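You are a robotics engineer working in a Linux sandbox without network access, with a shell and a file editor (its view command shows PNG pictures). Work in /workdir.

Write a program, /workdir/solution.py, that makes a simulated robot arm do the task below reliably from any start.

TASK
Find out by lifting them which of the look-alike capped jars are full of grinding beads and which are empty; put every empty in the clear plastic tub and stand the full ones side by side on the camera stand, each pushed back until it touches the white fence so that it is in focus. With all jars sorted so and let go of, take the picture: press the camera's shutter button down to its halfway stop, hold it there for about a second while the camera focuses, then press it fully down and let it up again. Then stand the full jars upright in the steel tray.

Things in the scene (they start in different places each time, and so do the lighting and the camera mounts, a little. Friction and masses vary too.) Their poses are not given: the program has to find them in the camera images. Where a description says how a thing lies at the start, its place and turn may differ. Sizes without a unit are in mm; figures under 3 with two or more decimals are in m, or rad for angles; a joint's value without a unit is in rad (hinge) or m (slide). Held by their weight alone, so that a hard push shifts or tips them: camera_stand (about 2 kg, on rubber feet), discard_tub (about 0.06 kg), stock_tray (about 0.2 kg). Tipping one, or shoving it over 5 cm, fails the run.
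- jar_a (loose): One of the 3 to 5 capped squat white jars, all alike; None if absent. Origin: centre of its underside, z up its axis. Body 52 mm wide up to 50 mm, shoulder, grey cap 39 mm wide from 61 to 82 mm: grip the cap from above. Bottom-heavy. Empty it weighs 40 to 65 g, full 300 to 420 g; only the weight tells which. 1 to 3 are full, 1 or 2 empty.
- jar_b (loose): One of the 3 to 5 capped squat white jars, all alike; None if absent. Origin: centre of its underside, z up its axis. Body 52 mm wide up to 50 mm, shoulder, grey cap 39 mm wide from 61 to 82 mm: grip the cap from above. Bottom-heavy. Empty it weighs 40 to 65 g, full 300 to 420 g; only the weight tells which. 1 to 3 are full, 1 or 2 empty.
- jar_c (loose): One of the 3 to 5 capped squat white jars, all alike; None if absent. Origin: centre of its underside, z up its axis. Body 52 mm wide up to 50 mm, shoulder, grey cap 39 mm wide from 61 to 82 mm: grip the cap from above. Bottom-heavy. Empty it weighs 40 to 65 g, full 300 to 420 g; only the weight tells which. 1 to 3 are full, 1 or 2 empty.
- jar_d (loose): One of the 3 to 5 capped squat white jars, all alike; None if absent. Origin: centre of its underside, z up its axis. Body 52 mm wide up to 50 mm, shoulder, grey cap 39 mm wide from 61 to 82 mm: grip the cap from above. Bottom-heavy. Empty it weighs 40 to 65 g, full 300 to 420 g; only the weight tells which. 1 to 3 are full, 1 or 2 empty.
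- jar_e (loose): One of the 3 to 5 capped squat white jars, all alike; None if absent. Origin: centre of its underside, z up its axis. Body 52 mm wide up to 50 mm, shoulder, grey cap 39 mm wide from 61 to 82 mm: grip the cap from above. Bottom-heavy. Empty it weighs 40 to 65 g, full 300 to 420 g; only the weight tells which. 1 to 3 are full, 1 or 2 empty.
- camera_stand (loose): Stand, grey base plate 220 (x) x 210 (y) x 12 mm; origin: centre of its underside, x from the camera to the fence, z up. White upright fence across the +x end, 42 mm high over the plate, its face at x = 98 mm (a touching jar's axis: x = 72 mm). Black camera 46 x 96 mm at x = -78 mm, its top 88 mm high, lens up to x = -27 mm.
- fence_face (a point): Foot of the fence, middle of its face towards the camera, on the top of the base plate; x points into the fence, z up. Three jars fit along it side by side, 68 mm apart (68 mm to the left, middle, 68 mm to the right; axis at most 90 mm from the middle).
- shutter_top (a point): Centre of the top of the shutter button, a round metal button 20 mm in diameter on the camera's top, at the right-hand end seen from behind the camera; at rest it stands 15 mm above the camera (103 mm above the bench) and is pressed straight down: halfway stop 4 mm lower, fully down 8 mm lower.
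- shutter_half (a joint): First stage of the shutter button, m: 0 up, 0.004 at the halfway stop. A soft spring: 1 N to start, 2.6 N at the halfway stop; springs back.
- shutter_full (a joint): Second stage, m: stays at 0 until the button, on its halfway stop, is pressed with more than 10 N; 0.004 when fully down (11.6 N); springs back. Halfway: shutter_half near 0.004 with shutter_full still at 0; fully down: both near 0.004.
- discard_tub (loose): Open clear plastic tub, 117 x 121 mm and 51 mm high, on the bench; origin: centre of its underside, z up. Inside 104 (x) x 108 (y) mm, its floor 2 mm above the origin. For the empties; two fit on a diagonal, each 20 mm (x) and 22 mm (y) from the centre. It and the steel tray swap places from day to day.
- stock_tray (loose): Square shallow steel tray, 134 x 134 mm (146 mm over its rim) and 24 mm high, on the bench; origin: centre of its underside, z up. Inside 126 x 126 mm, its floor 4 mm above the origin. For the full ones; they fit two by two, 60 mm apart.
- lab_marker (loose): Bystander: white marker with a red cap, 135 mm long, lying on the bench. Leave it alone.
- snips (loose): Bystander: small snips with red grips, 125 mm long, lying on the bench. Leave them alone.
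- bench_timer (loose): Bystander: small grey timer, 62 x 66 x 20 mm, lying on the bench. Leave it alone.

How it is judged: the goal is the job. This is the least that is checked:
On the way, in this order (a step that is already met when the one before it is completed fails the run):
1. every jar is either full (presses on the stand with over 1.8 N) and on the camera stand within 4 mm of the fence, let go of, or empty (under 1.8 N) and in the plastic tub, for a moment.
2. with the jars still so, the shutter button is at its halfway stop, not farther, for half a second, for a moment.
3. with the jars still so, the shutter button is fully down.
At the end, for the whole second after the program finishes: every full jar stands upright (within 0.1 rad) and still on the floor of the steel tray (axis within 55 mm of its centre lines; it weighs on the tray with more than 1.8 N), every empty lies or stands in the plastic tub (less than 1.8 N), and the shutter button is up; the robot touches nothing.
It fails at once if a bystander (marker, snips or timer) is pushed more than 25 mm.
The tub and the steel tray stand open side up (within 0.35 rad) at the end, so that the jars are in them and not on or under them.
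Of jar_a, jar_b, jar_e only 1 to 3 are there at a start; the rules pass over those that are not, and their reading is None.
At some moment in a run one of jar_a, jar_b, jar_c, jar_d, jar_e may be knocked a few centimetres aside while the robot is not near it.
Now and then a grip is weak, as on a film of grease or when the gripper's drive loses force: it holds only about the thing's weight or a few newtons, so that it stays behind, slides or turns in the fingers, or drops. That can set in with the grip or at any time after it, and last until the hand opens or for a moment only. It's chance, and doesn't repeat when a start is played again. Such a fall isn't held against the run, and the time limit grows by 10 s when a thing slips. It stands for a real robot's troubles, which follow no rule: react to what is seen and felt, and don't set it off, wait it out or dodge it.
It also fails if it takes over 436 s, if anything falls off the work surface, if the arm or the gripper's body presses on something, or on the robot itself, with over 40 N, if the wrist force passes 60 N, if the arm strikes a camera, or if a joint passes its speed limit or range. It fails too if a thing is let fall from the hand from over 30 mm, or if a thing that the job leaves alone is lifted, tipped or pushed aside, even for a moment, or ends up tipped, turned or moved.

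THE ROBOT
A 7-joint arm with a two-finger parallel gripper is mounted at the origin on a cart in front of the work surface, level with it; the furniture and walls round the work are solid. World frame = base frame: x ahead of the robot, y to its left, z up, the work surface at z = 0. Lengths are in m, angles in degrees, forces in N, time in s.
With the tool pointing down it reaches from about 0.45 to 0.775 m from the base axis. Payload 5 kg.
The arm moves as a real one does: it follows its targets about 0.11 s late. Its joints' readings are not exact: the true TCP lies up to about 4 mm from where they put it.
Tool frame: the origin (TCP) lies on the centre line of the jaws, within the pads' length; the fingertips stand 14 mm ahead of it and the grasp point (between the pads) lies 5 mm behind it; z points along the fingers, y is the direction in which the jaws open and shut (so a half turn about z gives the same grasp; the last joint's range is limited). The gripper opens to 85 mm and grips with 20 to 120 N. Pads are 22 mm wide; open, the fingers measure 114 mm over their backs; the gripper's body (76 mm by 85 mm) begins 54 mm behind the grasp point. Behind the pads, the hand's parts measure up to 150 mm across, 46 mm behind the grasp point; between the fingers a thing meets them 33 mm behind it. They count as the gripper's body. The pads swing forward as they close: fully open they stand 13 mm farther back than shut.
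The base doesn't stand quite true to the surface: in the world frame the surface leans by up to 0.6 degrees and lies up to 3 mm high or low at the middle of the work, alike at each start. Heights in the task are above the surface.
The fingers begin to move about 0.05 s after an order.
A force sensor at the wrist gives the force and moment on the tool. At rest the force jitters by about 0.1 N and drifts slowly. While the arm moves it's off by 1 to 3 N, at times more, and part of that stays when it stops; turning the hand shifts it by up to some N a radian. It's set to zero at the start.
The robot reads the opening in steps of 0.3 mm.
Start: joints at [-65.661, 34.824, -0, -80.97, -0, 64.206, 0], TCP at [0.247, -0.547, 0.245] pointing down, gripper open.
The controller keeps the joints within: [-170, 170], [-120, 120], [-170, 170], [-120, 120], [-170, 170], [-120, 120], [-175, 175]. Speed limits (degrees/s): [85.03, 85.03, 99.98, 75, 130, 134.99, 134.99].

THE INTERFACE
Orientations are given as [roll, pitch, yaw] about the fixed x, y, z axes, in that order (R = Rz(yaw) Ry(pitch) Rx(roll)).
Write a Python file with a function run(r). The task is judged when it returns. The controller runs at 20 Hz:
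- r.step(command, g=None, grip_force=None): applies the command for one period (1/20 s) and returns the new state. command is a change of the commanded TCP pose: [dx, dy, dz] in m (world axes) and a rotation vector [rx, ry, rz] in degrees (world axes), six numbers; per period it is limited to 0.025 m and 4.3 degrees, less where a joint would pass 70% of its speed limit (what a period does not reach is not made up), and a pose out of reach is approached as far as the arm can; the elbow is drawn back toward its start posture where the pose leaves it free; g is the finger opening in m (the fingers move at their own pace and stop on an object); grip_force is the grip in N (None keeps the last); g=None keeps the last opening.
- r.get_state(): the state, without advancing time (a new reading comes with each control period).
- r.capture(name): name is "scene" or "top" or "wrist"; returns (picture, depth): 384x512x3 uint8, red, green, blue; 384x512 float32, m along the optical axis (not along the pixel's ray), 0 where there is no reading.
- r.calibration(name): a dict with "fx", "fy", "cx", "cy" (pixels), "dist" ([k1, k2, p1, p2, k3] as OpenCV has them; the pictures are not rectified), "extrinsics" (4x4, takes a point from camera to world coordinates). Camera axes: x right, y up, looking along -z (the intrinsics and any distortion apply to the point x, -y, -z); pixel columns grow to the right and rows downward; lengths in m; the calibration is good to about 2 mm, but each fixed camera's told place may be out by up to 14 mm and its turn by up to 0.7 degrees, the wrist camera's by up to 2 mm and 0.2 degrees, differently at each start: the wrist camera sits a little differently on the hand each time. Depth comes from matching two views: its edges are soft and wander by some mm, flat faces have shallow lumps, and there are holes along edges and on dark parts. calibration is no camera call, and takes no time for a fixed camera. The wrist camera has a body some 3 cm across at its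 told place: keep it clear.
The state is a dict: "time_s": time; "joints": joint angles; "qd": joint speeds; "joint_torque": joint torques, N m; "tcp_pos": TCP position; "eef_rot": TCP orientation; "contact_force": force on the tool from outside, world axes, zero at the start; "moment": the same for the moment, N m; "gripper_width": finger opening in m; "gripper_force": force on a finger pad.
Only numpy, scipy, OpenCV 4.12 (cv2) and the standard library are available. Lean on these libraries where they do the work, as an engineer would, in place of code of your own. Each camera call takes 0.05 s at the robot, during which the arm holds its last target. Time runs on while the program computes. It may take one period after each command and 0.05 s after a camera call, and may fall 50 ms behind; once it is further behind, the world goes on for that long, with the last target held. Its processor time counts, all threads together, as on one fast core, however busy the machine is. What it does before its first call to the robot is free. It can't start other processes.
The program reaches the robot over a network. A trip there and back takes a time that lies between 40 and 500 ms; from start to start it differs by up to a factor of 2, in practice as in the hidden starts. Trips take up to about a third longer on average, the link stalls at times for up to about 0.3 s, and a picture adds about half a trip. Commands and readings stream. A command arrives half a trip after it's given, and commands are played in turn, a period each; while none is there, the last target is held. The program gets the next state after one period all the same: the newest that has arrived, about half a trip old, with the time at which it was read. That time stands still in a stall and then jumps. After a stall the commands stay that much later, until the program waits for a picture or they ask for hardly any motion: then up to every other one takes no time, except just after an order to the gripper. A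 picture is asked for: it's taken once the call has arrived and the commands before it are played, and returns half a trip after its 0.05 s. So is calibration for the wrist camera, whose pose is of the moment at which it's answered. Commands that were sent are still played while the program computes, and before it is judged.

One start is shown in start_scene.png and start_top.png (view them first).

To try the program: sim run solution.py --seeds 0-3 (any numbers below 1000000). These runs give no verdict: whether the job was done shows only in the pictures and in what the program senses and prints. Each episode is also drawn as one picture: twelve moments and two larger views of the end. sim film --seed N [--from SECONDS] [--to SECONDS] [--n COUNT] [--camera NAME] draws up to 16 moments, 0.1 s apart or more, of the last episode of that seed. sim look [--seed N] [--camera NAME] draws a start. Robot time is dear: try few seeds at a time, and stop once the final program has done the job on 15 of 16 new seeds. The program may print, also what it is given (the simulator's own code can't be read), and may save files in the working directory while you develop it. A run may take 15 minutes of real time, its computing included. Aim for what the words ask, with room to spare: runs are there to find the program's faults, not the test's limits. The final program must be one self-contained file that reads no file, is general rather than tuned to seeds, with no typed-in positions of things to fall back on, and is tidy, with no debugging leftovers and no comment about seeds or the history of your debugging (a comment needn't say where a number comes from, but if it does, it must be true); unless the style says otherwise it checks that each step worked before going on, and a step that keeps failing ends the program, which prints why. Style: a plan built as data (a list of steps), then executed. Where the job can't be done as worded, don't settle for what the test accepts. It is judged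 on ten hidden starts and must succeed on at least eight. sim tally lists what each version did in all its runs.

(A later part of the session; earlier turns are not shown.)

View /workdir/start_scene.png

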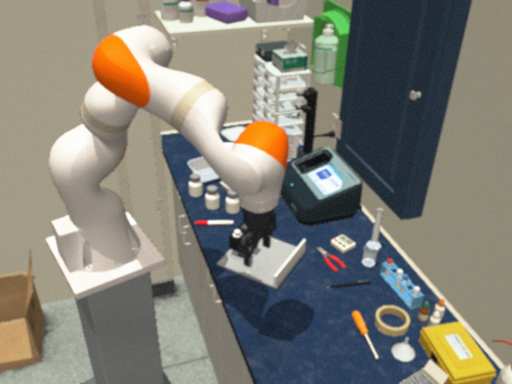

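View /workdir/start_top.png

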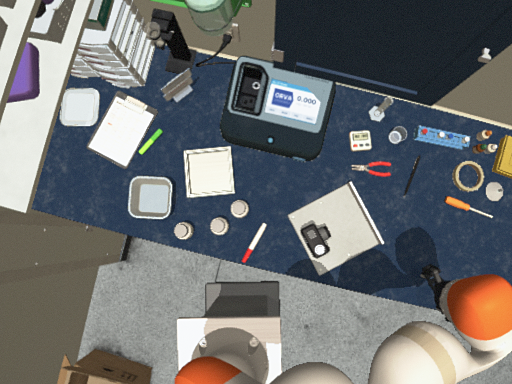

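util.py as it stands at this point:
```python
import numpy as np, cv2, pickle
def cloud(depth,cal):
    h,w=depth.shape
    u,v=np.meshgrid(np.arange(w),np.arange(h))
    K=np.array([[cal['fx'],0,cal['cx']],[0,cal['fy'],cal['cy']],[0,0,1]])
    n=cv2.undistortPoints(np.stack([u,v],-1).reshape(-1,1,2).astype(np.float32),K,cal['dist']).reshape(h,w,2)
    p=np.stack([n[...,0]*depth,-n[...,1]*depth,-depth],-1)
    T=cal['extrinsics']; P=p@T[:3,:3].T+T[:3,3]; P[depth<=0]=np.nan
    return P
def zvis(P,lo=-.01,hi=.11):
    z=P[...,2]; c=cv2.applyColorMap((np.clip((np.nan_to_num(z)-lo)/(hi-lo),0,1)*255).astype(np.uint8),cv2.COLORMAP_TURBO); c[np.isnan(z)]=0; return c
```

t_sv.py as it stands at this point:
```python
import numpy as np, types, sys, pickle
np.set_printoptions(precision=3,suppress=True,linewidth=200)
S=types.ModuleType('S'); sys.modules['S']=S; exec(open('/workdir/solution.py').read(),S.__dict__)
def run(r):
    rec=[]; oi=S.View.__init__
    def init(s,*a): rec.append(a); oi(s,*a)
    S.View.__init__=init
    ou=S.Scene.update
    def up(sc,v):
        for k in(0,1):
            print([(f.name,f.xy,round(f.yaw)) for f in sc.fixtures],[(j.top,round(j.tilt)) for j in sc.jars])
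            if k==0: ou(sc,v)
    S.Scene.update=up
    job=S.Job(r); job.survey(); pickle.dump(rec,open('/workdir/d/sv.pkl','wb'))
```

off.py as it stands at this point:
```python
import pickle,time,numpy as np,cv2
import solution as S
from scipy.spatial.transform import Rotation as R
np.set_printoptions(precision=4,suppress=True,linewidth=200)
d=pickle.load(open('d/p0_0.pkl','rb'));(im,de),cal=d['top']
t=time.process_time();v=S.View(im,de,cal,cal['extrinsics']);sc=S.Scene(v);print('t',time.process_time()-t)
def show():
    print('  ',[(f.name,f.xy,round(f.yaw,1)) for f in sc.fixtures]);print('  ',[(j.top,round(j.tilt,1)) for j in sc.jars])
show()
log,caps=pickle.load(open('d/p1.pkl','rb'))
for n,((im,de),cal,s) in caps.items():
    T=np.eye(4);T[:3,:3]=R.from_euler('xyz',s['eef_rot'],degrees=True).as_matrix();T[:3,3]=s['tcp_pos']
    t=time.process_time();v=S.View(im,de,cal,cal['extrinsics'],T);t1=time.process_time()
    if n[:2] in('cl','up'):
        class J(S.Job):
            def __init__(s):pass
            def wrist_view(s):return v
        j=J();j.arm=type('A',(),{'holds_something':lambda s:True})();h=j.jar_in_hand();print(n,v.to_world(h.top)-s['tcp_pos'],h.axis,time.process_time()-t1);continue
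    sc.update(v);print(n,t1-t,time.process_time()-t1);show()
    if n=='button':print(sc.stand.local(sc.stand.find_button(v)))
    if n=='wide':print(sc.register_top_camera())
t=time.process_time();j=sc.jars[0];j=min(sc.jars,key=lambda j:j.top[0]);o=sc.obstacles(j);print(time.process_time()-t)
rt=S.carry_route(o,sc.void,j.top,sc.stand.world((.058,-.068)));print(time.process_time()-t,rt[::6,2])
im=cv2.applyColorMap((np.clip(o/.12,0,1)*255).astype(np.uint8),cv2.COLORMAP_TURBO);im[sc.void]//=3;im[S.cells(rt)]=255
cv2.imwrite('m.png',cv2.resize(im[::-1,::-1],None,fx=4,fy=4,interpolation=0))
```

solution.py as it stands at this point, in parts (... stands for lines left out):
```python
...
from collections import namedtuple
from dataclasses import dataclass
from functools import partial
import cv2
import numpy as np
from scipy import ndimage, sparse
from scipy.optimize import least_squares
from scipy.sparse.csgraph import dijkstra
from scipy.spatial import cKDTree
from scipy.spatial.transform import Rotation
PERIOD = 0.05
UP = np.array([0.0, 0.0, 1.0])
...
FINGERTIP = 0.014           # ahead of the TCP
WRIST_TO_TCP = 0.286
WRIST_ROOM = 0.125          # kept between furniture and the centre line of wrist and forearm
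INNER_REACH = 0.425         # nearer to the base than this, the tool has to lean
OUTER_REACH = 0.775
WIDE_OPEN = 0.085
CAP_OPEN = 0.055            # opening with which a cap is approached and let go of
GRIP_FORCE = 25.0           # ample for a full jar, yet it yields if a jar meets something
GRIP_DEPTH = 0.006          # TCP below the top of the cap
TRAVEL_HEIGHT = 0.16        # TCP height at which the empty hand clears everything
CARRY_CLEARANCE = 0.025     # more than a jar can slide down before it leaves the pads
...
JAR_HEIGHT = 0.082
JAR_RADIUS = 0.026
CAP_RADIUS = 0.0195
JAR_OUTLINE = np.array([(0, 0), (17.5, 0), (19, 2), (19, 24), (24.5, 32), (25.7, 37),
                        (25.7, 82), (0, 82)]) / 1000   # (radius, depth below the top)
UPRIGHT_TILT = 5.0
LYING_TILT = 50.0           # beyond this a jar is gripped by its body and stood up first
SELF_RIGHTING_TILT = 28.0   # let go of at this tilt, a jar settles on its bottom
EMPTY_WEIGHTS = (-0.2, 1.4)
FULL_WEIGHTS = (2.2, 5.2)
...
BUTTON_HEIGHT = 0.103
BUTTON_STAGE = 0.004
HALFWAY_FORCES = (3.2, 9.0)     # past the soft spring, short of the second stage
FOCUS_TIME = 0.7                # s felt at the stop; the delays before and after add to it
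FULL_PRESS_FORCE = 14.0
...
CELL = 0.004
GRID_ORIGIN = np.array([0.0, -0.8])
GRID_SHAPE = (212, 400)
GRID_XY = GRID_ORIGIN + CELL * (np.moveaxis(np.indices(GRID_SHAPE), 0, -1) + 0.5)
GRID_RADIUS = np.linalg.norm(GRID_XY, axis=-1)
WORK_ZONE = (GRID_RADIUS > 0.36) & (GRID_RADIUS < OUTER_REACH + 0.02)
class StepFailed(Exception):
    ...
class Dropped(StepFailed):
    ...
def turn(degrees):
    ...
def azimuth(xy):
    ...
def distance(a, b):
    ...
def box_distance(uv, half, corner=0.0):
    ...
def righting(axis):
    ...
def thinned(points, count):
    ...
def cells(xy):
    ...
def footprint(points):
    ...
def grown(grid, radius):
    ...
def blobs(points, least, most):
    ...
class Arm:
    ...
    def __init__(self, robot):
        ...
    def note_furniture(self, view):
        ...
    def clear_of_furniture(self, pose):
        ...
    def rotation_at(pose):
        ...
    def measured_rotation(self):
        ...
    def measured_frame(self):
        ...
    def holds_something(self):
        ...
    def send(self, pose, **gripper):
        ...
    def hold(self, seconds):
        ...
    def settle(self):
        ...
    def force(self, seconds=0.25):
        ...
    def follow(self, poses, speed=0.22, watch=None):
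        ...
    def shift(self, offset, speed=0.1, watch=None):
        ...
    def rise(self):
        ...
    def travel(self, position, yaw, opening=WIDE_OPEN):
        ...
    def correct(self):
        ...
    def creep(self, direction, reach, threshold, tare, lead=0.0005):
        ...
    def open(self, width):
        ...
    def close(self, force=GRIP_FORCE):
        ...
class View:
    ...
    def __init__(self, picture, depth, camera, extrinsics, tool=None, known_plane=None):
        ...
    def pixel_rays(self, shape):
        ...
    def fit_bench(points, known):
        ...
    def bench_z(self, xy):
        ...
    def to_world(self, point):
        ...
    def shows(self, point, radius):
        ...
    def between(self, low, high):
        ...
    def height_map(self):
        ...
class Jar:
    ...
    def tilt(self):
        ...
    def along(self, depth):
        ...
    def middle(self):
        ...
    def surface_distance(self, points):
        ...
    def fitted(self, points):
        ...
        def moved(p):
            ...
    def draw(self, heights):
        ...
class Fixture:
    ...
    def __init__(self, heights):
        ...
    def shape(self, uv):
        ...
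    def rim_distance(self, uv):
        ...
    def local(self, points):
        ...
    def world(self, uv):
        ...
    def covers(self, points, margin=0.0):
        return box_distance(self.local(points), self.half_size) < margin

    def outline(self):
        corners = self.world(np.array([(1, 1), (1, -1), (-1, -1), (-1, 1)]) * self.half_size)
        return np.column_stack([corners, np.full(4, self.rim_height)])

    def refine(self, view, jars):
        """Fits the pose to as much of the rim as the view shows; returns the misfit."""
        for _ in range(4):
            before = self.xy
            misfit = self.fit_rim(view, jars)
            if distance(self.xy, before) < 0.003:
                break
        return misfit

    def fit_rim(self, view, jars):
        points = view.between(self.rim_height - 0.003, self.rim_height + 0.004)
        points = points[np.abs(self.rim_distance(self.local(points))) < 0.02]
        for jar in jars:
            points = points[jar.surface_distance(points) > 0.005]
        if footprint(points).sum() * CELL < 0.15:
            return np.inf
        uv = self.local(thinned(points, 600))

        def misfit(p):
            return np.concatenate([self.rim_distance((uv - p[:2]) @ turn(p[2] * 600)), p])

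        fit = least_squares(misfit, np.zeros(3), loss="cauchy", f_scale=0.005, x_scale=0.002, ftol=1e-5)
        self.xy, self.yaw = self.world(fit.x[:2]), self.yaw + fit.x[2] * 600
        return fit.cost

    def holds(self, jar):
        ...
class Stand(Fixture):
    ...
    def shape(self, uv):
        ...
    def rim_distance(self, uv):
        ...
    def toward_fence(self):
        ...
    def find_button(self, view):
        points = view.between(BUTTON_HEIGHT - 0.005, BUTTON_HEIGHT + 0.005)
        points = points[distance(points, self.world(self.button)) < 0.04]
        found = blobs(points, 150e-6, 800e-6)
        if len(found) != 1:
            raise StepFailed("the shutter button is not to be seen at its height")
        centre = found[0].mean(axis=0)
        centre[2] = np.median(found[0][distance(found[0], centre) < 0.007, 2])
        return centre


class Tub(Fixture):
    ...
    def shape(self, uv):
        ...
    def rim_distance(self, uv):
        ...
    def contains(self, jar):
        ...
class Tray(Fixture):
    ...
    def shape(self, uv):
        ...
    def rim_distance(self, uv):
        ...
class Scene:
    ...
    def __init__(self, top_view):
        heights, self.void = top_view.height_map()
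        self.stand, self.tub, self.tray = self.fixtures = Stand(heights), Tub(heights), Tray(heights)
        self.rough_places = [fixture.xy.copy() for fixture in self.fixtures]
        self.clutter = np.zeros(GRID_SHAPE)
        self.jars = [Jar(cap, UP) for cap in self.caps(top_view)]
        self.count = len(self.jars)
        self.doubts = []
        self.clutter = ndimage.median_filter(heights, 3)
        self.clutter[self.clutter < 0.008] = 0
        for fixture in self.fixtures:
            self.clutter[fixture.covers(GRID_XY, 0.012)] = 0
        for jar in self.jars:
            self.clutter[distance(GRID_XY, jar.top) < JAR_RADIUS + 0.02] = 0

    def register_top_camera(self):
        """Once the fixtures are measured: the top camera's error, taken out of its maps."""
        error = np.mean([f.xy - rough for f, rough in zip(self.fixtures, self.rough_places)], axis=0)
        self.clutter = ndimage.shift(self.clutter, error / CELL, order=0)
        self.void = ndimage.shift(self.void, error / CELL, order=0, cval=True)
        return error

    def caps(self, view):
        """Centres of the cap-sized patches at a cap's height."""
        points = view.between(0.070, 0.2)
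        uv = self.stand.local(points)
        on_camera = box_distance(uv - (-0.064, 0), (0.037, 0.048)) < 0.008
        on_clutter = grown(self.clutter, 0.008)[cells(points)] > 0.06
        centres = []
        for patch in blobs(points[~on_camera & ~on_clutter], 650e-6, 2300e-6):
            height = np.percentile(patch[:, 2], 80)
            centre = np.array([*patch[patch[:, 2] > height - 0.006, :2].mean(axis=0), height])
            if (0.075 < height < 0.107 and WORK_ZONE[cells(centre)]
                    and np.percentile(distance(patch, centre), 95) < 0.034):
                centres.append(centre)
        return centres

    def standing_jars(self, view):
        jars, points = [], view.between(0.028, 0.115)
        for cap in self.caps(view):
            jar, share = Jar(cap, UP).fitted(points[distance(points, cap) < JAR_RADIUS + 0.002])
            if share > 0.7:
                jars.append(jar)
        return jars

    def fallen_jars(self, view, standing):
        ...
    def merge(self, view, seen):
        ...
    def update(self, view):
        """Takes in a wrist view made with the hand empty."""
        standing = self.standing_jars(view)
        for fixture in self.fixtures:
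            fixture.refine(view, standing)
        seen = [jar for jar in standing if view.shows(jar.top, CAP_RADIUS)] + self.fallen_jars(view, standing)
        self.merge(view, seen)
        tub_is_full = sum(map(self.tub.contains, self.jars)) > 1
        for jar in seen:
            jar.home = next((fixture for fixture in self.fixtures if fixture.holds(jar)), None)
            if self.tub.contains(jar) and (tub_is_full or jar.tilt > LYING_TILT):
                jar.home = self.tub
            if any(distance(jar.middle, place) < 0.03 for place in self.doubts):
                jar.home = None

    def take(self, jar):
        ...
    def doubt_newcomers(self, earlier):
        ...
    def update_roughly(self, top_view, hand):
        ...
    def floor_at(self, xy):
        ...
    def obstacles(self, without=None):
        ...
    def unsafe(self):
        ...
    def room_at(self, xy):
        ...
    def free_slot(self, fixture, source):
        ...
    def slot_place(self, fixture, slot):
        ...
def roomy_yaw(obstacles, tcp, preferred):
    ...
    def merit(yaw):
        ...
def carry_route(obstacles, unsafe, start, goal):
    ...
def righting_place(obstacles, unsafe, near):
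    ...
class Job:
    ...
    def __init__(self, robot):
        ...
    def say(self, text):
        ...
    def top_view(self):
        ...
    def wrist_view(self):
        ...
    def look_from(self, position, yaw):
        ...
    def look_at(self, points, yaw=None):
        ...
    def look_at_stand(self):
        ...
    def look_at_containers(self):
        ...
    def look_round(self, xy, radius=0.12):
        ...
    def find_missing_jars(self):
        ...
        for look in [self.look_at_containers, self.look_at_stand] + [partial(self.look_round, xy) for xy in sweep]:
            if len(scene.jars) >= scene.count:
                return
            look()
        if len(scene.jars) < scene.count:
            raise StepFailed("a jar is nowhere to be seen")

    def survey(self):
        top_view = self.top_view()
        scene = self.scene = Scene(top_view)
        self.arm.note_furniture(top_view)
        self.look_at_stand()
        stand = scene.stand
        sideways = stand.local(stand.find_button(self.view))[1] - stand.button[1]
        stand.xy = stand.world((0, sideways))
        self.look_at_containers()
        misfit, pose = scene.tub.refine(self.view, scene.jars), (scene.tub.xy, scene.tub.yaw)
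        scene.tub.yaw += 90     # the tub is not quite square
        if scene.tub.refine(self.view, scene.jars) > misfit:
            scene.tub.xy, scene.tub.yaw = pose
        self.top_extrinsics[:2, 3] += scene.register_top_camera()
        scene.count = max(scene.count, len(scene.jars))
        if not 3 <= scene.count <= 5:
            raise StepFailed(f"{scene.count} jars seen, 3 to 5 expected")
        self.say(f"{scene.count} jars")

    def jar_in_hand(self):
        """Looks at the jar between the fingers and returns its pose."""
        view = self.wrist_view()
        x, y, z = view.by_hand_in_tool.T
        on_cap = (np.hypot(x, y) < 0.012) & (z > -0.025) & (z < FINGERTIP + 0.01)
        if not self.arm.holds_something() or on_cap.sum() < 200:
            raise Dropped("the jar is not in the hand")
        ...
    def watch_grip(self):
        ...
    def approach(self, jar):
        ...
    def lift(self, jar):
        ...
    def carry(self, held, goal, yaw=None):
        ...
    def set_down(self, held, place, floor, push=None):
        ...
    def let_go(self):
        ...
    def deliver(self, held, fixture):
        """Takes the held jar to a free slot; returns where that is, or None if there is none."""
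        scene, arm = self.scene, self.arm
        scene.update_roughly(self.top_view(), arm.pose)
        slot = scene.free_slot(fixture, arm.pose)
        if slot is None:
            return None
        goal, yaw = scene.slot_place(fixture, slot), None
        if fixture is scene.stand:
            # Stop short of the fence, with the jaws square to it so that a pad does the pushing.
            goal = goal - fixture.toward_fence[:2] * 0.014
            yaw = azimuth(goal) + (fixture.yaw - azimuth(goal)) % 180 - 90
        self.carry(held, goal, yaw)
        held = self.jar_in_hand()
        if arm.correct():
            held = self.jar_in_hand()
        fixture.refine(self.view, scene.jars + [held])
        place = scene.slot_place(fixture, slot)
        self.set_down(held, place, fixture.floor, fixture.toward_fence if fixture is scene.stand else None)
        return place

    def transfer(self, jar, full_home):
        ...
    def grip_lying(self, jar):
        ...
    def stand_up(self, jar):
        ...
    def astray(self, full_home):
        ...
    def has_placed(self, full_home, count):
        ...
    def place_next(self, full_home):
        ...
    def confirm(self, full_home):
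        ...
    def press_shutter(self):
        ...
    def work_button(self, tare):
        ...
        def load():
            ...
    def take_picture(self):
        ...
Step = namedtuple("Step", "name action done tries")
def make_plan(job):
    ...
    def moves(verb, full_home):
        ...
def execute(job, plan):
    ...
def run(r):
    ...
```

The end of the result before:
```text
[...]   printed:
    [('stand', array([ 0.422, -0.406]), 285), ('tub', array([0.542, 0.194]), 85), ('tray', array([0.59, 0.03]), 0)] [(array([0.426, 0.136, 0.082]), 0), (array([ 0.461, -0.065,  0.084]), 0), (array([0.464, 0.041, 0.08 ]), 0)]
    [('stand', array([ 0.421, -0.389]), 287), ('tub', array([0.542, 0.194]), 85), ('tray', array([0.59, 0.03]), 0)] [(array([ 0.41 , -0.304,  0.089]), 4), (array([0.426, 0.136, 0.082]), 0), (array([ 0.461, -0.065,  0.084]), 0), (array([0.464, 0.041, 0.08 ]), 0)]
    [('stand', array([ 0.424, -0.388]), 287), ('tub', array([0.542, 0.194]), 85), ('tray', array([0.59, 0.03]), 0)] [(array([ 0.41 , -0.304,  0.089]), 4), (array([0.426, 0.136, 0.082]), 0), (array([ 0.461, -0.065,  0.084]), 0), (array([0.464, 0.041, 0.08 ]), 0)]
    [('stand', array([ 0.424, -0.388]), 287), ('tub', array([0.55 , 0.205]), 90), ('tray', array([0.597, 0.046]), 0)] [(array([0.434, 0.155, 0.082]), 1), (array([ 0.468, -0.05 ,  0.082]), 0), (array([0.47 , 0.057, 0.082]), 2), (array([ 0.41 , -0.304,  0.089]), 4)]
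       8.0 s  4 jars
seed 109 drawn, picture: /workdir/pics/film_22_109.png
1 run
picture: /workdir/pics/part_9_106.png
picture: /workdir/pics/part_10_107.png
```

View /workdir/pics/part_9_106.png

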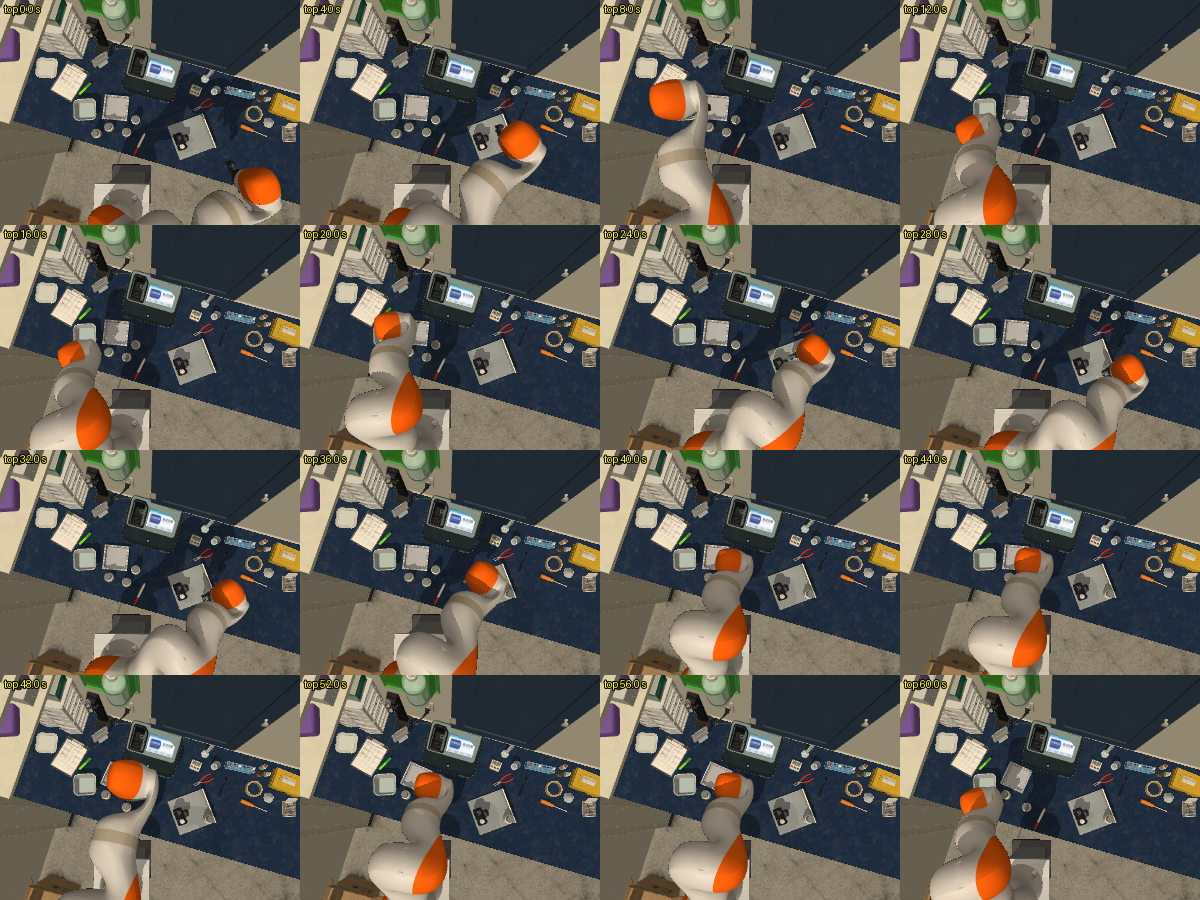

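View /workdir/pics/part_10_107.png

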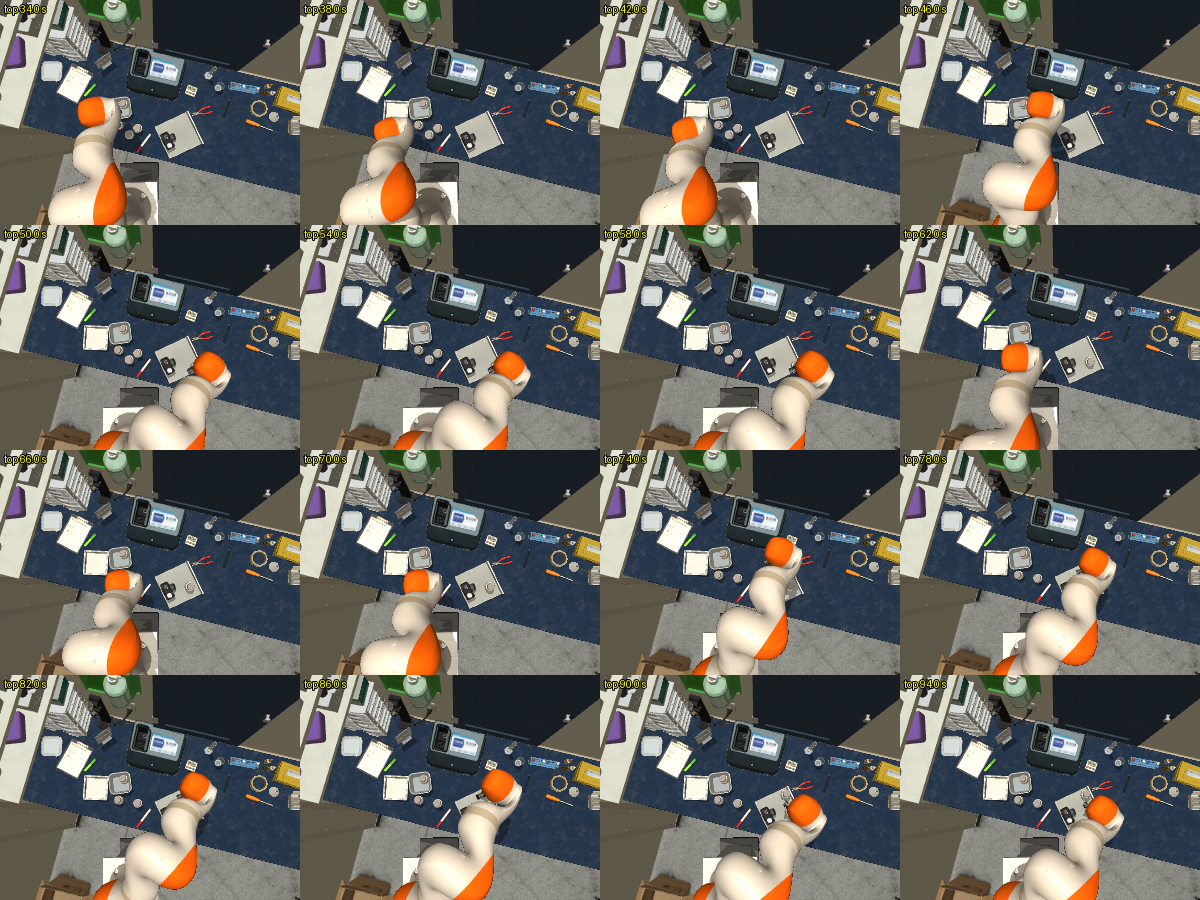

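```bash
cd /workdir; sim film --seed 106 --from 37 --to 49 --n 16 --camera wrist; cat > off2.py <<'E'
import pickle,numpy as np,solution as S
from scipy.spatial.transform import Rotation as R
np.set_printoptions(precision=3,suppress=True)
def rep(sc,v):
    pts=v.between(.028,.115)
    for cap in sc.caps(v):
        j,sh=S.Jar(cap,S.UP).fitted(pts[S.distance(pts,cap)<.028]);print('  ',j.top,round(j.tilt,1),round(sh,2),v.shows(j.top,.0195))
rec=pickle.load(open('d/sv.pkl','rb'));sc=S.Scene(S.View(*rec[0]))
for a in rec[1:]: print('v');rep(sc,S.View(*a))
d=pickle.load(open('d/p0_0.pkl','rb'));(im,de),cal=d['top'];sc=S.Scene(S.View(im,de,cal,cal['extrinsics']))
for n,((im,de),cal,s) in pickle.load(open('d/p1.pkl','rb'))[1].items():
    T=np.eye(4);T[:3,:3]=R.from_euler('xyz',s['eef_rot'],degrees=True).as_matrix();T[:3,3]=s['tcp_pos'];print(n);rep(sc,S.View(im,de,cal,cal['extrinsics'],T))
E
python3 off2.py
```

View /workdir/pics/part_11_106.png

```text
picture: /workdir/pics/part_11_106.png
v
v
   [0.434 0.155 0.082] 0.6 1.0 True
   [ 0.468 -0.05   0.082] 0.1 0.99 True
   [0.47  0.057 0.082] 1.6 1.0 True
stand
button
overbutton
wide
   [0.417 0.201 0.082] 0.6 1.0 True
   [0.452 0.055 0.082] 0.7 1.0 True
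   [ 0.516 -0.081  0.082] 1.6 0.99 True
tub
   [0.452 0.054 0.082] 0.3 1.0 True
   [ 0.516 -0.08   0.082] 0.3 1.0 False
tray
   [0.418 0.199 0.082] 1.3 1.0 True
   [0.453 0.054 0.082] 1.0 1.0 False
jar0
   [0.417 0.201 0.082] 0.4 1.0 False
   [0.452 0.055 0.082] 0.1 1.0 True
open0
closed0
up0
jar1
   [ 0.515 -0.08   0.082] 0.2 1.0 True
open1
closed1
up1
```

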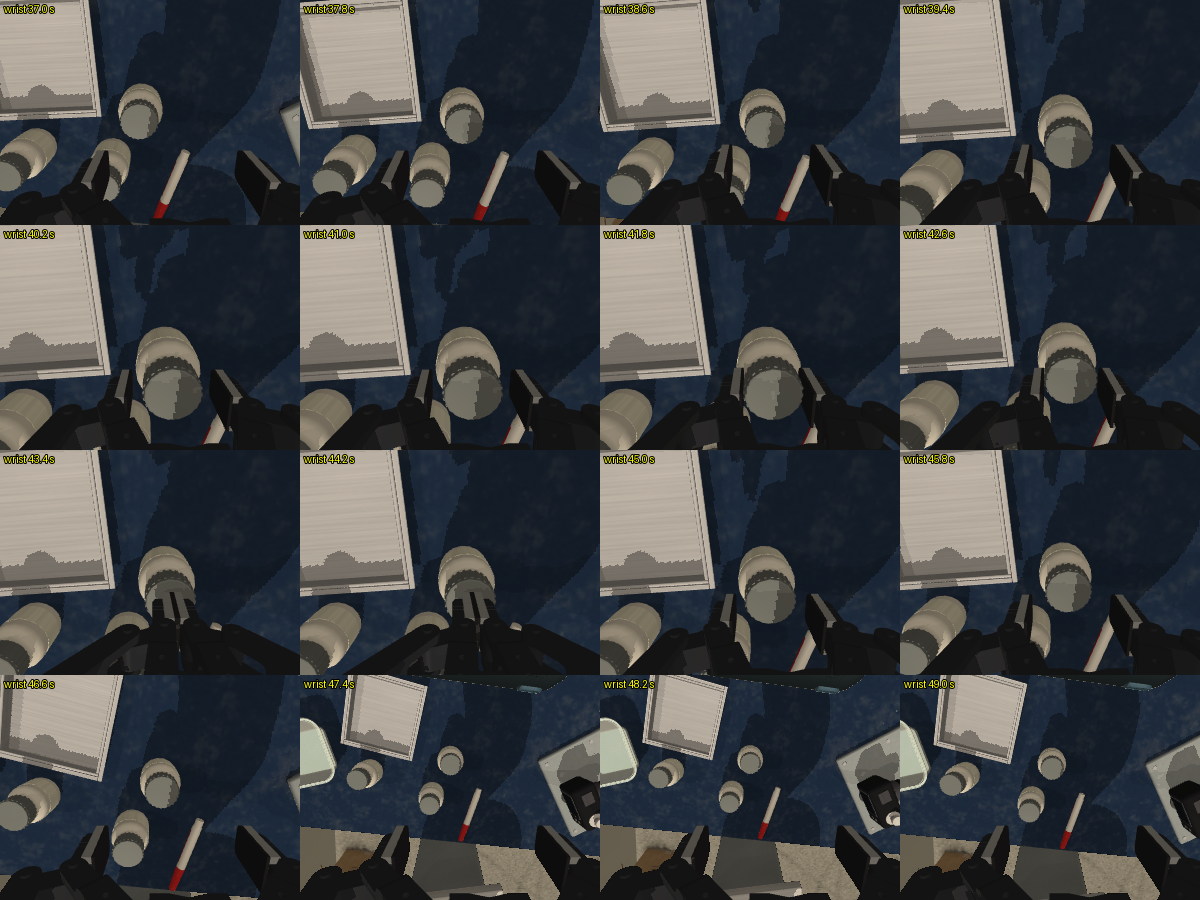

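```bash
cd /workdir; cat > off3.py <<'E'
import pickle,numpy as np,solution as S,cv2
from util import *
np.set_printoptions(precision=3,suppress=True)
rec=pickle.load(open('d/sv.pkl','rb'));print(len(rec));sc=S.Scene(S.View(*rec[0]));v=S.View(*rec[1])
print(sc.caps(v),sc.standing_jars(v));sc.update(v);print(sc.stand.xy,sc.jars,sc.fallen_jars(v,[]))
cv2.imwrite('m.png',np.hstack([rec[1][0][...,::-1],zvis(cloud(rec[1][1],dict(rec[1][2],extrinsics=rec[1][3])))]))
E
python3 off3.py
```

View /workdir/m.png

```text
3
[] []
[ 0.426 -0.387] [Jar(top=array([0.432, 0.151, 0.082]), axis=array([0., 0., 1.]), home=None), Jar(top=array([ 0.467, -0.05 ,  0.084]), axis=array([0., 0., 1.]), home=None), Jar(top=array([0.47 , 0.056, 0.08 ]), axis=array([0., 0., 1.]), home=None)] []
```

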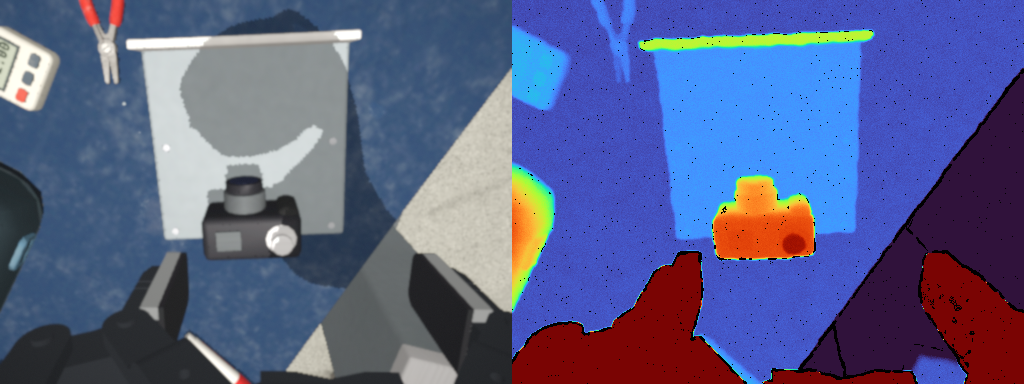

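```bash
cd /workdir; sed -i "s/^rec=pickle.load(open('d\/sv.pkl','rb'));/&rec[0][3][:2,3]-=(.006,.015);/" off2.py; python3 off2.py | head -6
python3 - <<'E'
s=open('solution.py').read()
def rep(a,b):
    global s
    assert s.count(a)==1,(s.count(a),a)
    s=s.replace(a,b)
a=s.index("    def refine(self, view, jars):"); b=s.index("        if footprint(points).sum() * CELL < 0.15:")
s=s[:a]+'''    def refine(self, points):
        """Fits the pose to as much of the rim as the points show; returns the misfit."""
        for reach in (0.035, 0.025, 0.02, 0.015):
            misfit = self.fit_rim(points[np.abs(self.rim_distance(self.local(points))) < reach])
        return misfit

    def fit_rim(self, points):
'''+s[b:]
rep('''    def caps(self, view):''','''    def shift(self, offset):
        """Moves everything that so far only the top camera has placed."""
        for fixture in self.fixtures:
            fixture.xy = fixture.xy + offset
        for jar in self.jars:
            jar.top = jar.top + (*offset, 0)
        self.clutter = ndimage.shift(self.clutter, offset / CELL, order=0)
        self.void = ndimage.shift(self.void, offset / CELL, order=0, cval=True)

    def refine(self, fixture, view, jars):
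        """Measures a fixture by the points at its rim's height that belong to nothing else."""
        points = view.between(fixture.rim_height - 0.003, fixture.rim_height + 0.004)
        points = points[fixture.covers(points, 0.04) & (self.clutter[cells(points)] < 0.015)]
        for other in self.fixtures:
            if other is not fixture:
                points = points[~other.covers(points, 0.002)]
        for jar in jars:
            points = points[jar.surface_distance(points) > 0.005]
        return fixture.refine(points)

    def caps(self, view):''')
a=s.index("    def register_top_camera(self):"); b=s.index("    def shift(self, offset):\n        \"\"\"Moves everything")
s=s[:a]+s[b:]
rep("        self.rough_places = [fixture.xy.copy() for fixture in self.fixtures]\n","")
rep("            fixture.refine(view, standing)","            self.refine(fixture, view, standing)")
rep("        fixture.refine(self.view, scene.jars + [held])","        scene.refine(fixture, self.view, scene.jars + [held])")
rep("            if share > 0.7:","            if share > 0.87:")
rep("self.world(self.button)) < 0.04]","self.world(self.button)) < 0.05]")
a=s.index("    def survey(self):"); b=s.index("        if not 3 <= scene.count")
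s=s[:a]+'''    def survey(self):
        top_view = self.top_view()
        scene = self.scene = Scene(top_view)
        stand, tub = scene.stand, scene.tub
        self.arm.note_furniture(top_view)

        # Both cameras see the shutter button, which gives the top camera's error.
        self.arm.travel([*stand.world(stand.button), TRAVEL_HEIGHT + 0.08], azimuth(stand.xy))
        error = stand.find_button(self.wrist_view())[:2] - stand.world(stand.button)
        scene.shift(error)
        self.top_extrinsics[:2, 3] += error

        self.look_at_stand()
        stand.xy = stand.world((0, stand.local(stand.find_button(self.view))[1] - stand.button[1]))
        self.look_at_containers()
        misfit, pose = scene.refine(tub, self.view, scene.jars), (tub.xy, tub.yaw)
        tub.yaw += 90     # the tub is not quite square
        if scene.refine(tub, self.view, scene.jars) > misfit:
            tub.xy, tub.yaw = pose
        scene.count = max(scene.count, sum(self.view.shows(jar.top, CAP_RADIUS) for jar in scene.jars))
'''+s[b:]
open('solution.py','w').write(s)
E
sed -i 's/^    job=S.Job(r); job.survey(); .*/    job=S.Job(r); job.survey(); v=job.top_view; job.arm.travel([.25,-.55,.245],-65); job.arm.settle(); print("top residual mm",[(min((c-j.top for c in job.scene.caps(v())),key=np.linalg.norm)*1000).round() for j in job.scene.jars])/' t_sv.py; sim run t_sv.py --seeds 109-110
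```

```text
v
   [ 0.41  -0.304  0.089] 4.3 0.8 True
v
   [0.434 0.155 0.082] 0.6 1.0 True
   [ 0.468 -0.05   0.082] 0.1 0.99 True
   [0.47  0.057 0.082] 1.6 1.0 True
seed 109: ran (17.75 s, 1.68 s of it while the program computed)
  peaks (forces smoothed over 0.04 s; joint_speed as a share of its limit): {'wrist_N': 3.6, 'joint_speed': 0.36}
  printed:
    [('stand', array([ 0.424, -0.391]), 285), ('tub', array([0.544, 0.209]), 85), ('tray', array([0.592, 0.045]), 0)] [(array([0.428, 0.151, 0.082]), 0), (array([ 0.463, -0.05 ,  0.084]), 0), (array([0.466, 0.056, 0.08 ]), 0)]
    [('stand', array([ 0.423, -0.388]), 287), ('tub', array([0.544, 0.209]), 85), ('tray', array([0.592, 0.045]), 0)] [(array([0.428, 0.151, 0.082]), 0), (array([ 0.463, -0.05 ,  0.084]), 0), (array([0.466, 0.056, 0.08 ]), 0)]
    [('stand', array([ 0.424, -0.387]), 287), ('tub', array([0.544, 0.209]), 85), ('tray', array([0.592, 0.045]), 0)] [(array([0.428, 0.151, 0.082]), 0), (array([ 0.463, -0.05 ,  0.084]), 0), (array([0.466, 0.056, 0.08 ]), 0)]
    [('stand', array([ 0.424, -0.387]), 287), ('tub', array([0.551, 0.205]), 90), ('tray', array([0.597, 0.046]), 0)] [(array([0.434, 0.155, 0.082]), 0), (array([ 0.468, -0.05 ,  0.082]), 0), (array([0.471, 0.057, 0.082]), 1)]
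      10.2 s  3 jars
    top residual mm [array([-7., -4., -0.]), array([-7.,  1.,  3.]), array([-6., -2., -1.])]
seed 110: ran (19.6 s, 1.66 s of it while the program computed)
  peaks (forces smoothed over 0.04 s; joint_speed as a share of its limit): {'wrist_N': 2.39, 'joint_speed': 0.37}
  printed:
    [('stand', array([ 0.483, -0.346]), 290), ('tub', array([0.591, 0.046]), 0), ('tray', array([0.567, 0.198]), 0)] [(array([0.416, 0.115, 0.082]), 0), (array([0.431, 0.183, 0.083]), 0), (array([0.456, 0.024, 0.084]), 0), (array([ 0.507, -0.066,  0.082]), 0)]
    [('stand', array([ 0.481, -0.346]), 288), ('tub', array([0.591, 0.046]), 0), ('tray', array([0.567, 0.198]), 0)] [(array([0.416, 0.115, 0.082]), 0), (array([0.431, 0.183, 0.083]), 0), (array([0.456, 0.024, 0.084]), 0), (array([ 0.507, -0.066,  0.082]), 0)]
    [('stand', array([ 0.48 , -0.347]), 288), ('tub', array([0.591, 0.046]), 0), ('tray', array([0.567, 0.198]), 0)] [(array([0.416, 0.115, 0.082]), 0), (array([0.431, 0.183, 0.083]), 0), (array([0.456, 0.024, 0.084]), 0), (array([ 0.507, -0.066,  0.082]), 0)]
    [('stand', array([ 0.48 , -0.347]), 288), ('tub', array([0.592, 0.043]), 1), ('tray', array([0.57 , 0.196]), 1)] [(array([0.422, 0.116, 0.082]), 0), (array([0.438, 0.186, 0.082]), 1), (array([0.46 , 0.025, 0.082]), 0), (array([ 0.51 , -0.068,  0.082]), 1)]
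      10.8 s  4 jars
    top residual mm [array([-6.,  0.,  0.]), array([-6., -1.,  0.]), array([-4., -1.,  1.]), array([-2.,  3.,  1.])]
seed 109 drawn, picture: /workdir/pics/film_24_109.png
seed 110 drawn, picture: /workdir/pics/film_24_110.png
2 run
```

```bash
cd /workdir; python3 - <<'E'
s=open('solution.py').read()
def rep(a,b):
    global s
    assert s.count(a)==1,(s.count(a),a)
    s=s.replace(a,b)
rep('''    def shift(self, offset):
        """Moves everything that so far only the top camera has placed."""
''','''    def shift_things(self, offset):
''')
rep('''            jar.top = jar.top + (*offset, 0)
''','''            jar.top = jar.top + (*offset, 0)

    def shift_maps(self, offset):
''')
rep('''        # Both cameras see the shutter button, which gives the top camera's error.
''','''        # The top camera's error: roughly from the shutter button, the rest from the containers.
''')
rep('''        scene.shift(error)
        self.top_extrinsics[:2, 3] += error
''','''        scene.shift_things(error)
        expected = (tub.xy + scene.tray.xy) / 2
''')
rep('''            tub.xy, tub.yaw = pose
''','''            tub.xy, tub.yaw = pose
        error += (tub.xy + scene.tray.xy) / 2 - expected
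        scene.shift_maps(error)
        self.top_extrinsics[:2, 3] += error

''')
open('solution.py','w').write(s)
E
sed -n '/^class Scene/,/^    def caps/p' solution.py; sed -n '/def survey/,/def jar_in_hand/p' solution.py
```

```text
class Scene:
    """What is known to be on the bench, kept up to date from the views."""

    def __init__(self, top_view):
        heights, self.void = top_view.height_map()
        self.stand, self.tub, self.tray = self.fixtures = Stand(heights), Tub(heights), Tray(heights)
        self.clutter = np.zeros(GRID_SHAPE)
        self.jars = [Jar(cap, UP) for cap in self.caps(top_view)]
        self.count = len(self.jars)
        self.doubts = []
        self.clutter = ndimage.median_filter(heights, 3)
        self.clutter[self.clutter < 0.008] = 0
        for fixture in self.fixtures:
            self.clutter[fixture.covers(GRID_XY, 0.012)] = 0
        for jar in self.jars:
            self.clutter[distance(GRID_XY, jar.top) < JAR_RADIUS + 0.02] = 0

    def shift_things(self, offset):
        for fixture in self.fixtures:
            fixture.xy = fixture.xy + offset
        for jar in self.jars:
            jar.top = jar.top + (*offset, 0)

    def shift_maps(self, offset):
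        self.clutter = ndimage.shift(self.clutter, offset / CELL, order=0)
        self.void = ndimage.shift(self.void, offset / CELL, order=0, cval=True)

    def refine(self, fixture, view, jars):
        """Measures a fixture by the points at its rim's height that belong to nothing else."""
        points = view.between(fixture.rim_height - 0.003, fixture.rim_height + 0.004)
        points = points[fixture.covers(points, 0.04) & (self.clutter[cells(points)] < 0.015)]
        for other in self.fixtures:
            if other is not fixture:
                points = points[~other.covers(points, 0.002)]
        for jar in jars:
            points = points[jar.surface_distance(points) > 0.005]
        return fixture.refine(points)

    def caps(self, view):
    def survey(self):
        top_view = self.top_view()
        scene = self.scene = Scene(top_view)
        stand, tub = scene.stand, scene.tub
        self.arm.note_furniture(top_view)

        # The top camera's error: roughly from the shutter button, the rest from the containers.
        self.arm.travel([*stand.world(stand.button), TRAVEL_HEIGHT + 0.08], azimuth(stand.xy))
        error = stand.find_button(self.wrist_view())[:2] - stand.world(stand.button)
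        scene.shift_things(error)
        expected = (tub.xy + scene.tray.xy) / 2

        self.look_at_stand()
        stand.xy = stand.world((0, stand.local(stand.find_button(self.view))[1] - stand.button[1]))
        self.look_at_containers()
        misfit, pose = scene.refine(tub, self.view, scene.jars), (tub.xy, tub.yaw)
        tub.yaw += 90     # the tub is not quite square
        if scene.refine(tub, self.view, scene.jars) > misfit:
            tub.xy, tub.yaw = pose
        error += (tub.xy + scene.tray.xy) / 2 - expected
        scene.shift_maps(error)
        self.top_extrinsics[:2, 3] += error

        scene.count = max(scene.count, sum(self.view.shows(jar.top, CAP_RADIUS) for jar in scene.jars))
        if not 3 <= scene.count <= 5:
            raise StepFailed(f"{scene.count} jars seen, 3 to 5 expected")
        self.say(f"{scene.count} jars")

    def jar_in_hand(self):
```

```bash
cd /workdir; python3 - <<'E'
s=open('solution.py').read()
def rep(a,b):
    global s
    assert s.count(a)==1,(s.count(a),a)
    s=s.replace(a,b)
rep('''        scene.shift_things(error)
''','''        scene.shift_things(error)
        scene.shift_maps(error)
''')
rep('''        error += (tub.xy + scene.tray.xy) / 2 - expected
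        scene.shift_maps(error)
        self.top_extrinsics[:2, 3] += error
''','''        rest = (tub.xy + scene.tray.xy) / 2 - expected
        scene.shift_maps(rest)
        self.top_extrinsics[:2, 3] += error + rest
''')
rep("self.refine(fixture, view, standing)","self.refine(fixture, view, standing + self.jars)")
open('solution.py','w').write(s)
E
md5sum solution.py; sim run solution.py --seeds 200-207 | tee a.log | grep -v "in place: done"
```

```text
2c192e2eeecf8babac778f54b94d923e  solution.py
seed 200: ran (242.44 s, 6.52 s of it while the program computed)
  peaks (forces smoothed over 0.04 s; joint_speed as a share of its limit): {'wrist_N': 21.25, 'joint_speed': 0.58}
  printed:
      10.3 s  5 jars
      10.3 s  survey the bench: done
      20.2 s  3.69 N: full, to the stand
      53.9 s  0.62 N: empty, to the tub
      74.6 s  0.88 N: empty, to the tub
      95.7 s  3.18 N: full, to the stand
     122.5 s  3.88 N: full, to the stand
     163.1 s  shutter halfway: 4.1 mm, 6.0 N, felt for 1.1 s
     166.2 s  shutter down: 4.3 mm more, 15.0 N
     169.8 s  take the picture: done
     179.2 s  4.00 N: full, to the tray
     201.9 s  3.11 N: full, to the tray
     225.8 s  3.63 N: full, to the tray
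     240.8 s  check the tray and the tub: done
     240.8 s  job done
seed 201: ran (187.36 s, 5.36 s of it while the program computed)
  peaks (forces smoothed over 0.04 s; joint_speed as a share of its limit): {'wrist_N': 20.68, 'joint_speed': 0.5}
  printed:
      10.4 s  4 jars
      10.4 s  survey the bench: done
      19.8 s  0.43 N: empty, to the tub
      40.0 s  3.41 N: full, to the stand
      67.5 s  0.67 N: empty, to the tub
      89.4 s  3.72 N: full, to the stand
     130.3 s  shutter halfway: 4.1 mm, 4.3 N, felt for 0.7 s
     133.7 s  shutter down: 4.3 mm more, 15.7 N
     137.3 s  take the picture: done
     146.5 s  3.66 N: full, to the tray
     170.0 s  3.28 N: full, to the tray
     185.7 s  check the tray and the tub: done
     185.7 s  job done
seed 202: ran (182.4 s, 5.65 s of it while the program computed)
  peaks (forces smoothed over 0.04 s; joint_speed as a share of its limit): {'wrist_N': 21.78, 'joint_speed': 0.65}
  printed:
       9.7 s  4 jars
       9.7 s  survey the bench: done
      18.7 s  3.71 N: full, to the stand
      45.1 s  sort: 2 of 4 in place: the jars are not yet seen in place
      53.8 s  0.47 N: empty, to the tub
      72.2 s  0.61 N: empty, to the tub
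      90.3 s  3.26 N: full, to the stand
     127.5 s  shutter halfway: 4.1 mm, 5.0 N, felt for 0.7 s
     130.1 s  shutter down: 4.3 mm more, 15.1 N
     133.7 s  take the picture: done
     142.3 s  3.30 N: full, to the tray
     165.6 s  3.75 N: full, to the tray
     180.8 s  check the tray and the tub: done
     180.8 s  job done
seed 203: ran (172.18 s, 5.17 s of it while the program computed)
  peaks (forces smoothed over 0.04 s; joint_speed as a share of its limit): {'wrist_N': 20.37, 'joint_speed': 0.56}
  printed:
       9.8 s  4 jars
       9.8 s  survey the bench: done
      19.0 s  0.61 N: empty, to the tub
      29.5 s  the floor was not felt
      40.4 s  3.56 N: full, to the stand
      65.0 s  3.84 N: full, to the stand
      88.1 s  0.45 N: empty, to the tub
     119.3 s  shutter halfway: 4.1 mm, 4.6 N, felt for 0.7 s
     122.1 s  shutter down: 4.4 mm more, 16.7 N
     125.6 s  take the picture: done
     134.0 s  3.83 N: full, to the tray
     155.5 s  3.66 N: full, to the tray
     170.6 s  check the tray and the tub: done
     170.6 s  job done
seed 204: ran (202.68 s, 5.93 s of it while the program computed)
  peaks (forces smoothed over 0.04 s; joint_speed as a share of its limit): {'wrist_N': 21.71, 'joint_speed': 0.48}
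  printed:
       9.8 s  4 jars
       9.8 s  survey the bench: done
      18.8 s  3.59 N: full, to the stand
      47.7 s  3.63 N: full, to the stand
      73.1 s  0.34 N: empty, to the tub
      93.5 s  3.28 N: full, to the stand
     129.3 s  shutter halfway: 4.1 mm, 5.6 N, felt for 1.0 s
     131.9 s  shutter down: 4.3 mm more, 15.3 N
     135.4 s  take the picture: done
     143.8 s  3.18 N: full, to the tray
     164.9 s  3.55 N: full, to the tray
     187.5 s  3.65 N: full, to the tray
     201.1 s  check the tray and the tub: done
     201.1 s  job done
seed 205: ran (248.42 s, 6.58 s of it while the program computed)
  peaks (forces smoothed over 0.04 s; joint_speed as a share of its limit): {'wrist_N': 19.73, 'joint_speed': 0.54}
  printed:
      10.7 s  5 jars
      10.7 s  survey the bench: done
      20.6 s  3.37 N: full, to the stand
      54.0 s  3.60 N: full, to the stand
      81.9 s  4.15 N: full, to the stand
     108.7 s  0.56 N: empty, to the tub
     130.6 s  0.48 N: empty, to the tub
     167.3 s  shutter halfway: 4.0 mm, 4.2 N, felt for 0.7 s
     170.6 s  shutter down: 4.4 mm more, 15.7 N
     174.3 s  take the picture: done
     183.4 s  4.07 N: full, to the tray
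     206.7 s  3.76 N: full, to the tray
     231.6 s  3.47 N: full, to the tray
     246.7 s  check the tray and the tub: done
     246.7 s  job done
seed 206: ran (222.01 s, 5.58 s of it while the program computed)
  peaks (forces smoothed over 0.04 s; joint_speed as a share of its limit): {'wrist_N': 20.53, 'joint_speed': 0.56}
  printed:
      10.6 s  4 jars
      10.6 s  survey the bench: done
      20.4 s  3.71 N: full, to the stand
      51.3 s  0.56 N: empty, to the tub
      72.0 s  0.56 N: empty, to the tub
      83.4 s  sort: 3 of 4 in place: the jars are not yet seen in place
      94.7 s  3.94 N: full, to the stand
     120.0 s  3.08 N: full, to the stand
     159.8 s  shutter halfway: 4.0 mm, 5.9 N, felt for 1.0 s
     162.9 s  shutter down: 4.3 mm more, 15.2 N
     166.7 s  take the picture: done
     176.1 s  3.16 N: full, to the tray
     203.3 s  3.86 N: full, to the tray
     220.3 s  check the tray and the tub: done
     220.3 s  job done
seed 207: ran (257.2 s, 7.0 s of it while the program computed)
  peaks (forces smoothed over 0.04 s; joint_speed as a share of its limit): {'wrist_N': 21.23, 'joint_speed': 0.69}
  printed:
      10.1 s  5 jars
      10.1 s  survey the bench: done
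      19.4 s  3.28 N: full, to the stand
      53.1 s  0.59 N: empty, to the tub
      73.3 s  0.52 N: empty, to the tub
      93.1 s  3.25 N: full, to the stand
     118.6 s  3.39 N: full, to the stand
     159.6 s  shutter halfway: 4.1 mm, 5.1 N, felt for 1.0 s
     162.5 s  shutter down: 4.3 mm more, 14.7 N
     166.1 s  take the picture: done
     174.9 s  3.48 N: full, to the tray
     204.4 s  stow: 4 of 5 in place: the jar is not in the hand
     213.4 s  3.24 N: full, to the tray
     239.0 s  3.42 N: full, to the tray
     255.6 s  check the tray and the tub: done
     255.6 s  job done
seed 200 drawn, picture: /workdir/pics/film_32_200.png
seed 201 drawn, picture: /workdir/pics/film_32_201.png
seed 202 drawn, picture: /workdir/pics/film_32_202.png
seed 203 drawn, picture: /workdir/pics/film_32_203.png
seed 204 drawn, picture: /workdir/pics/film_32_204.png
seed 205 drawn, picture: /workdir/pics/film_32_205.png
seed 206 drawn, picture: /workdir/pics/film_32_206.png
seed 207 drawn, picture: /workdir/pics/film_32_207.png
8 run
```

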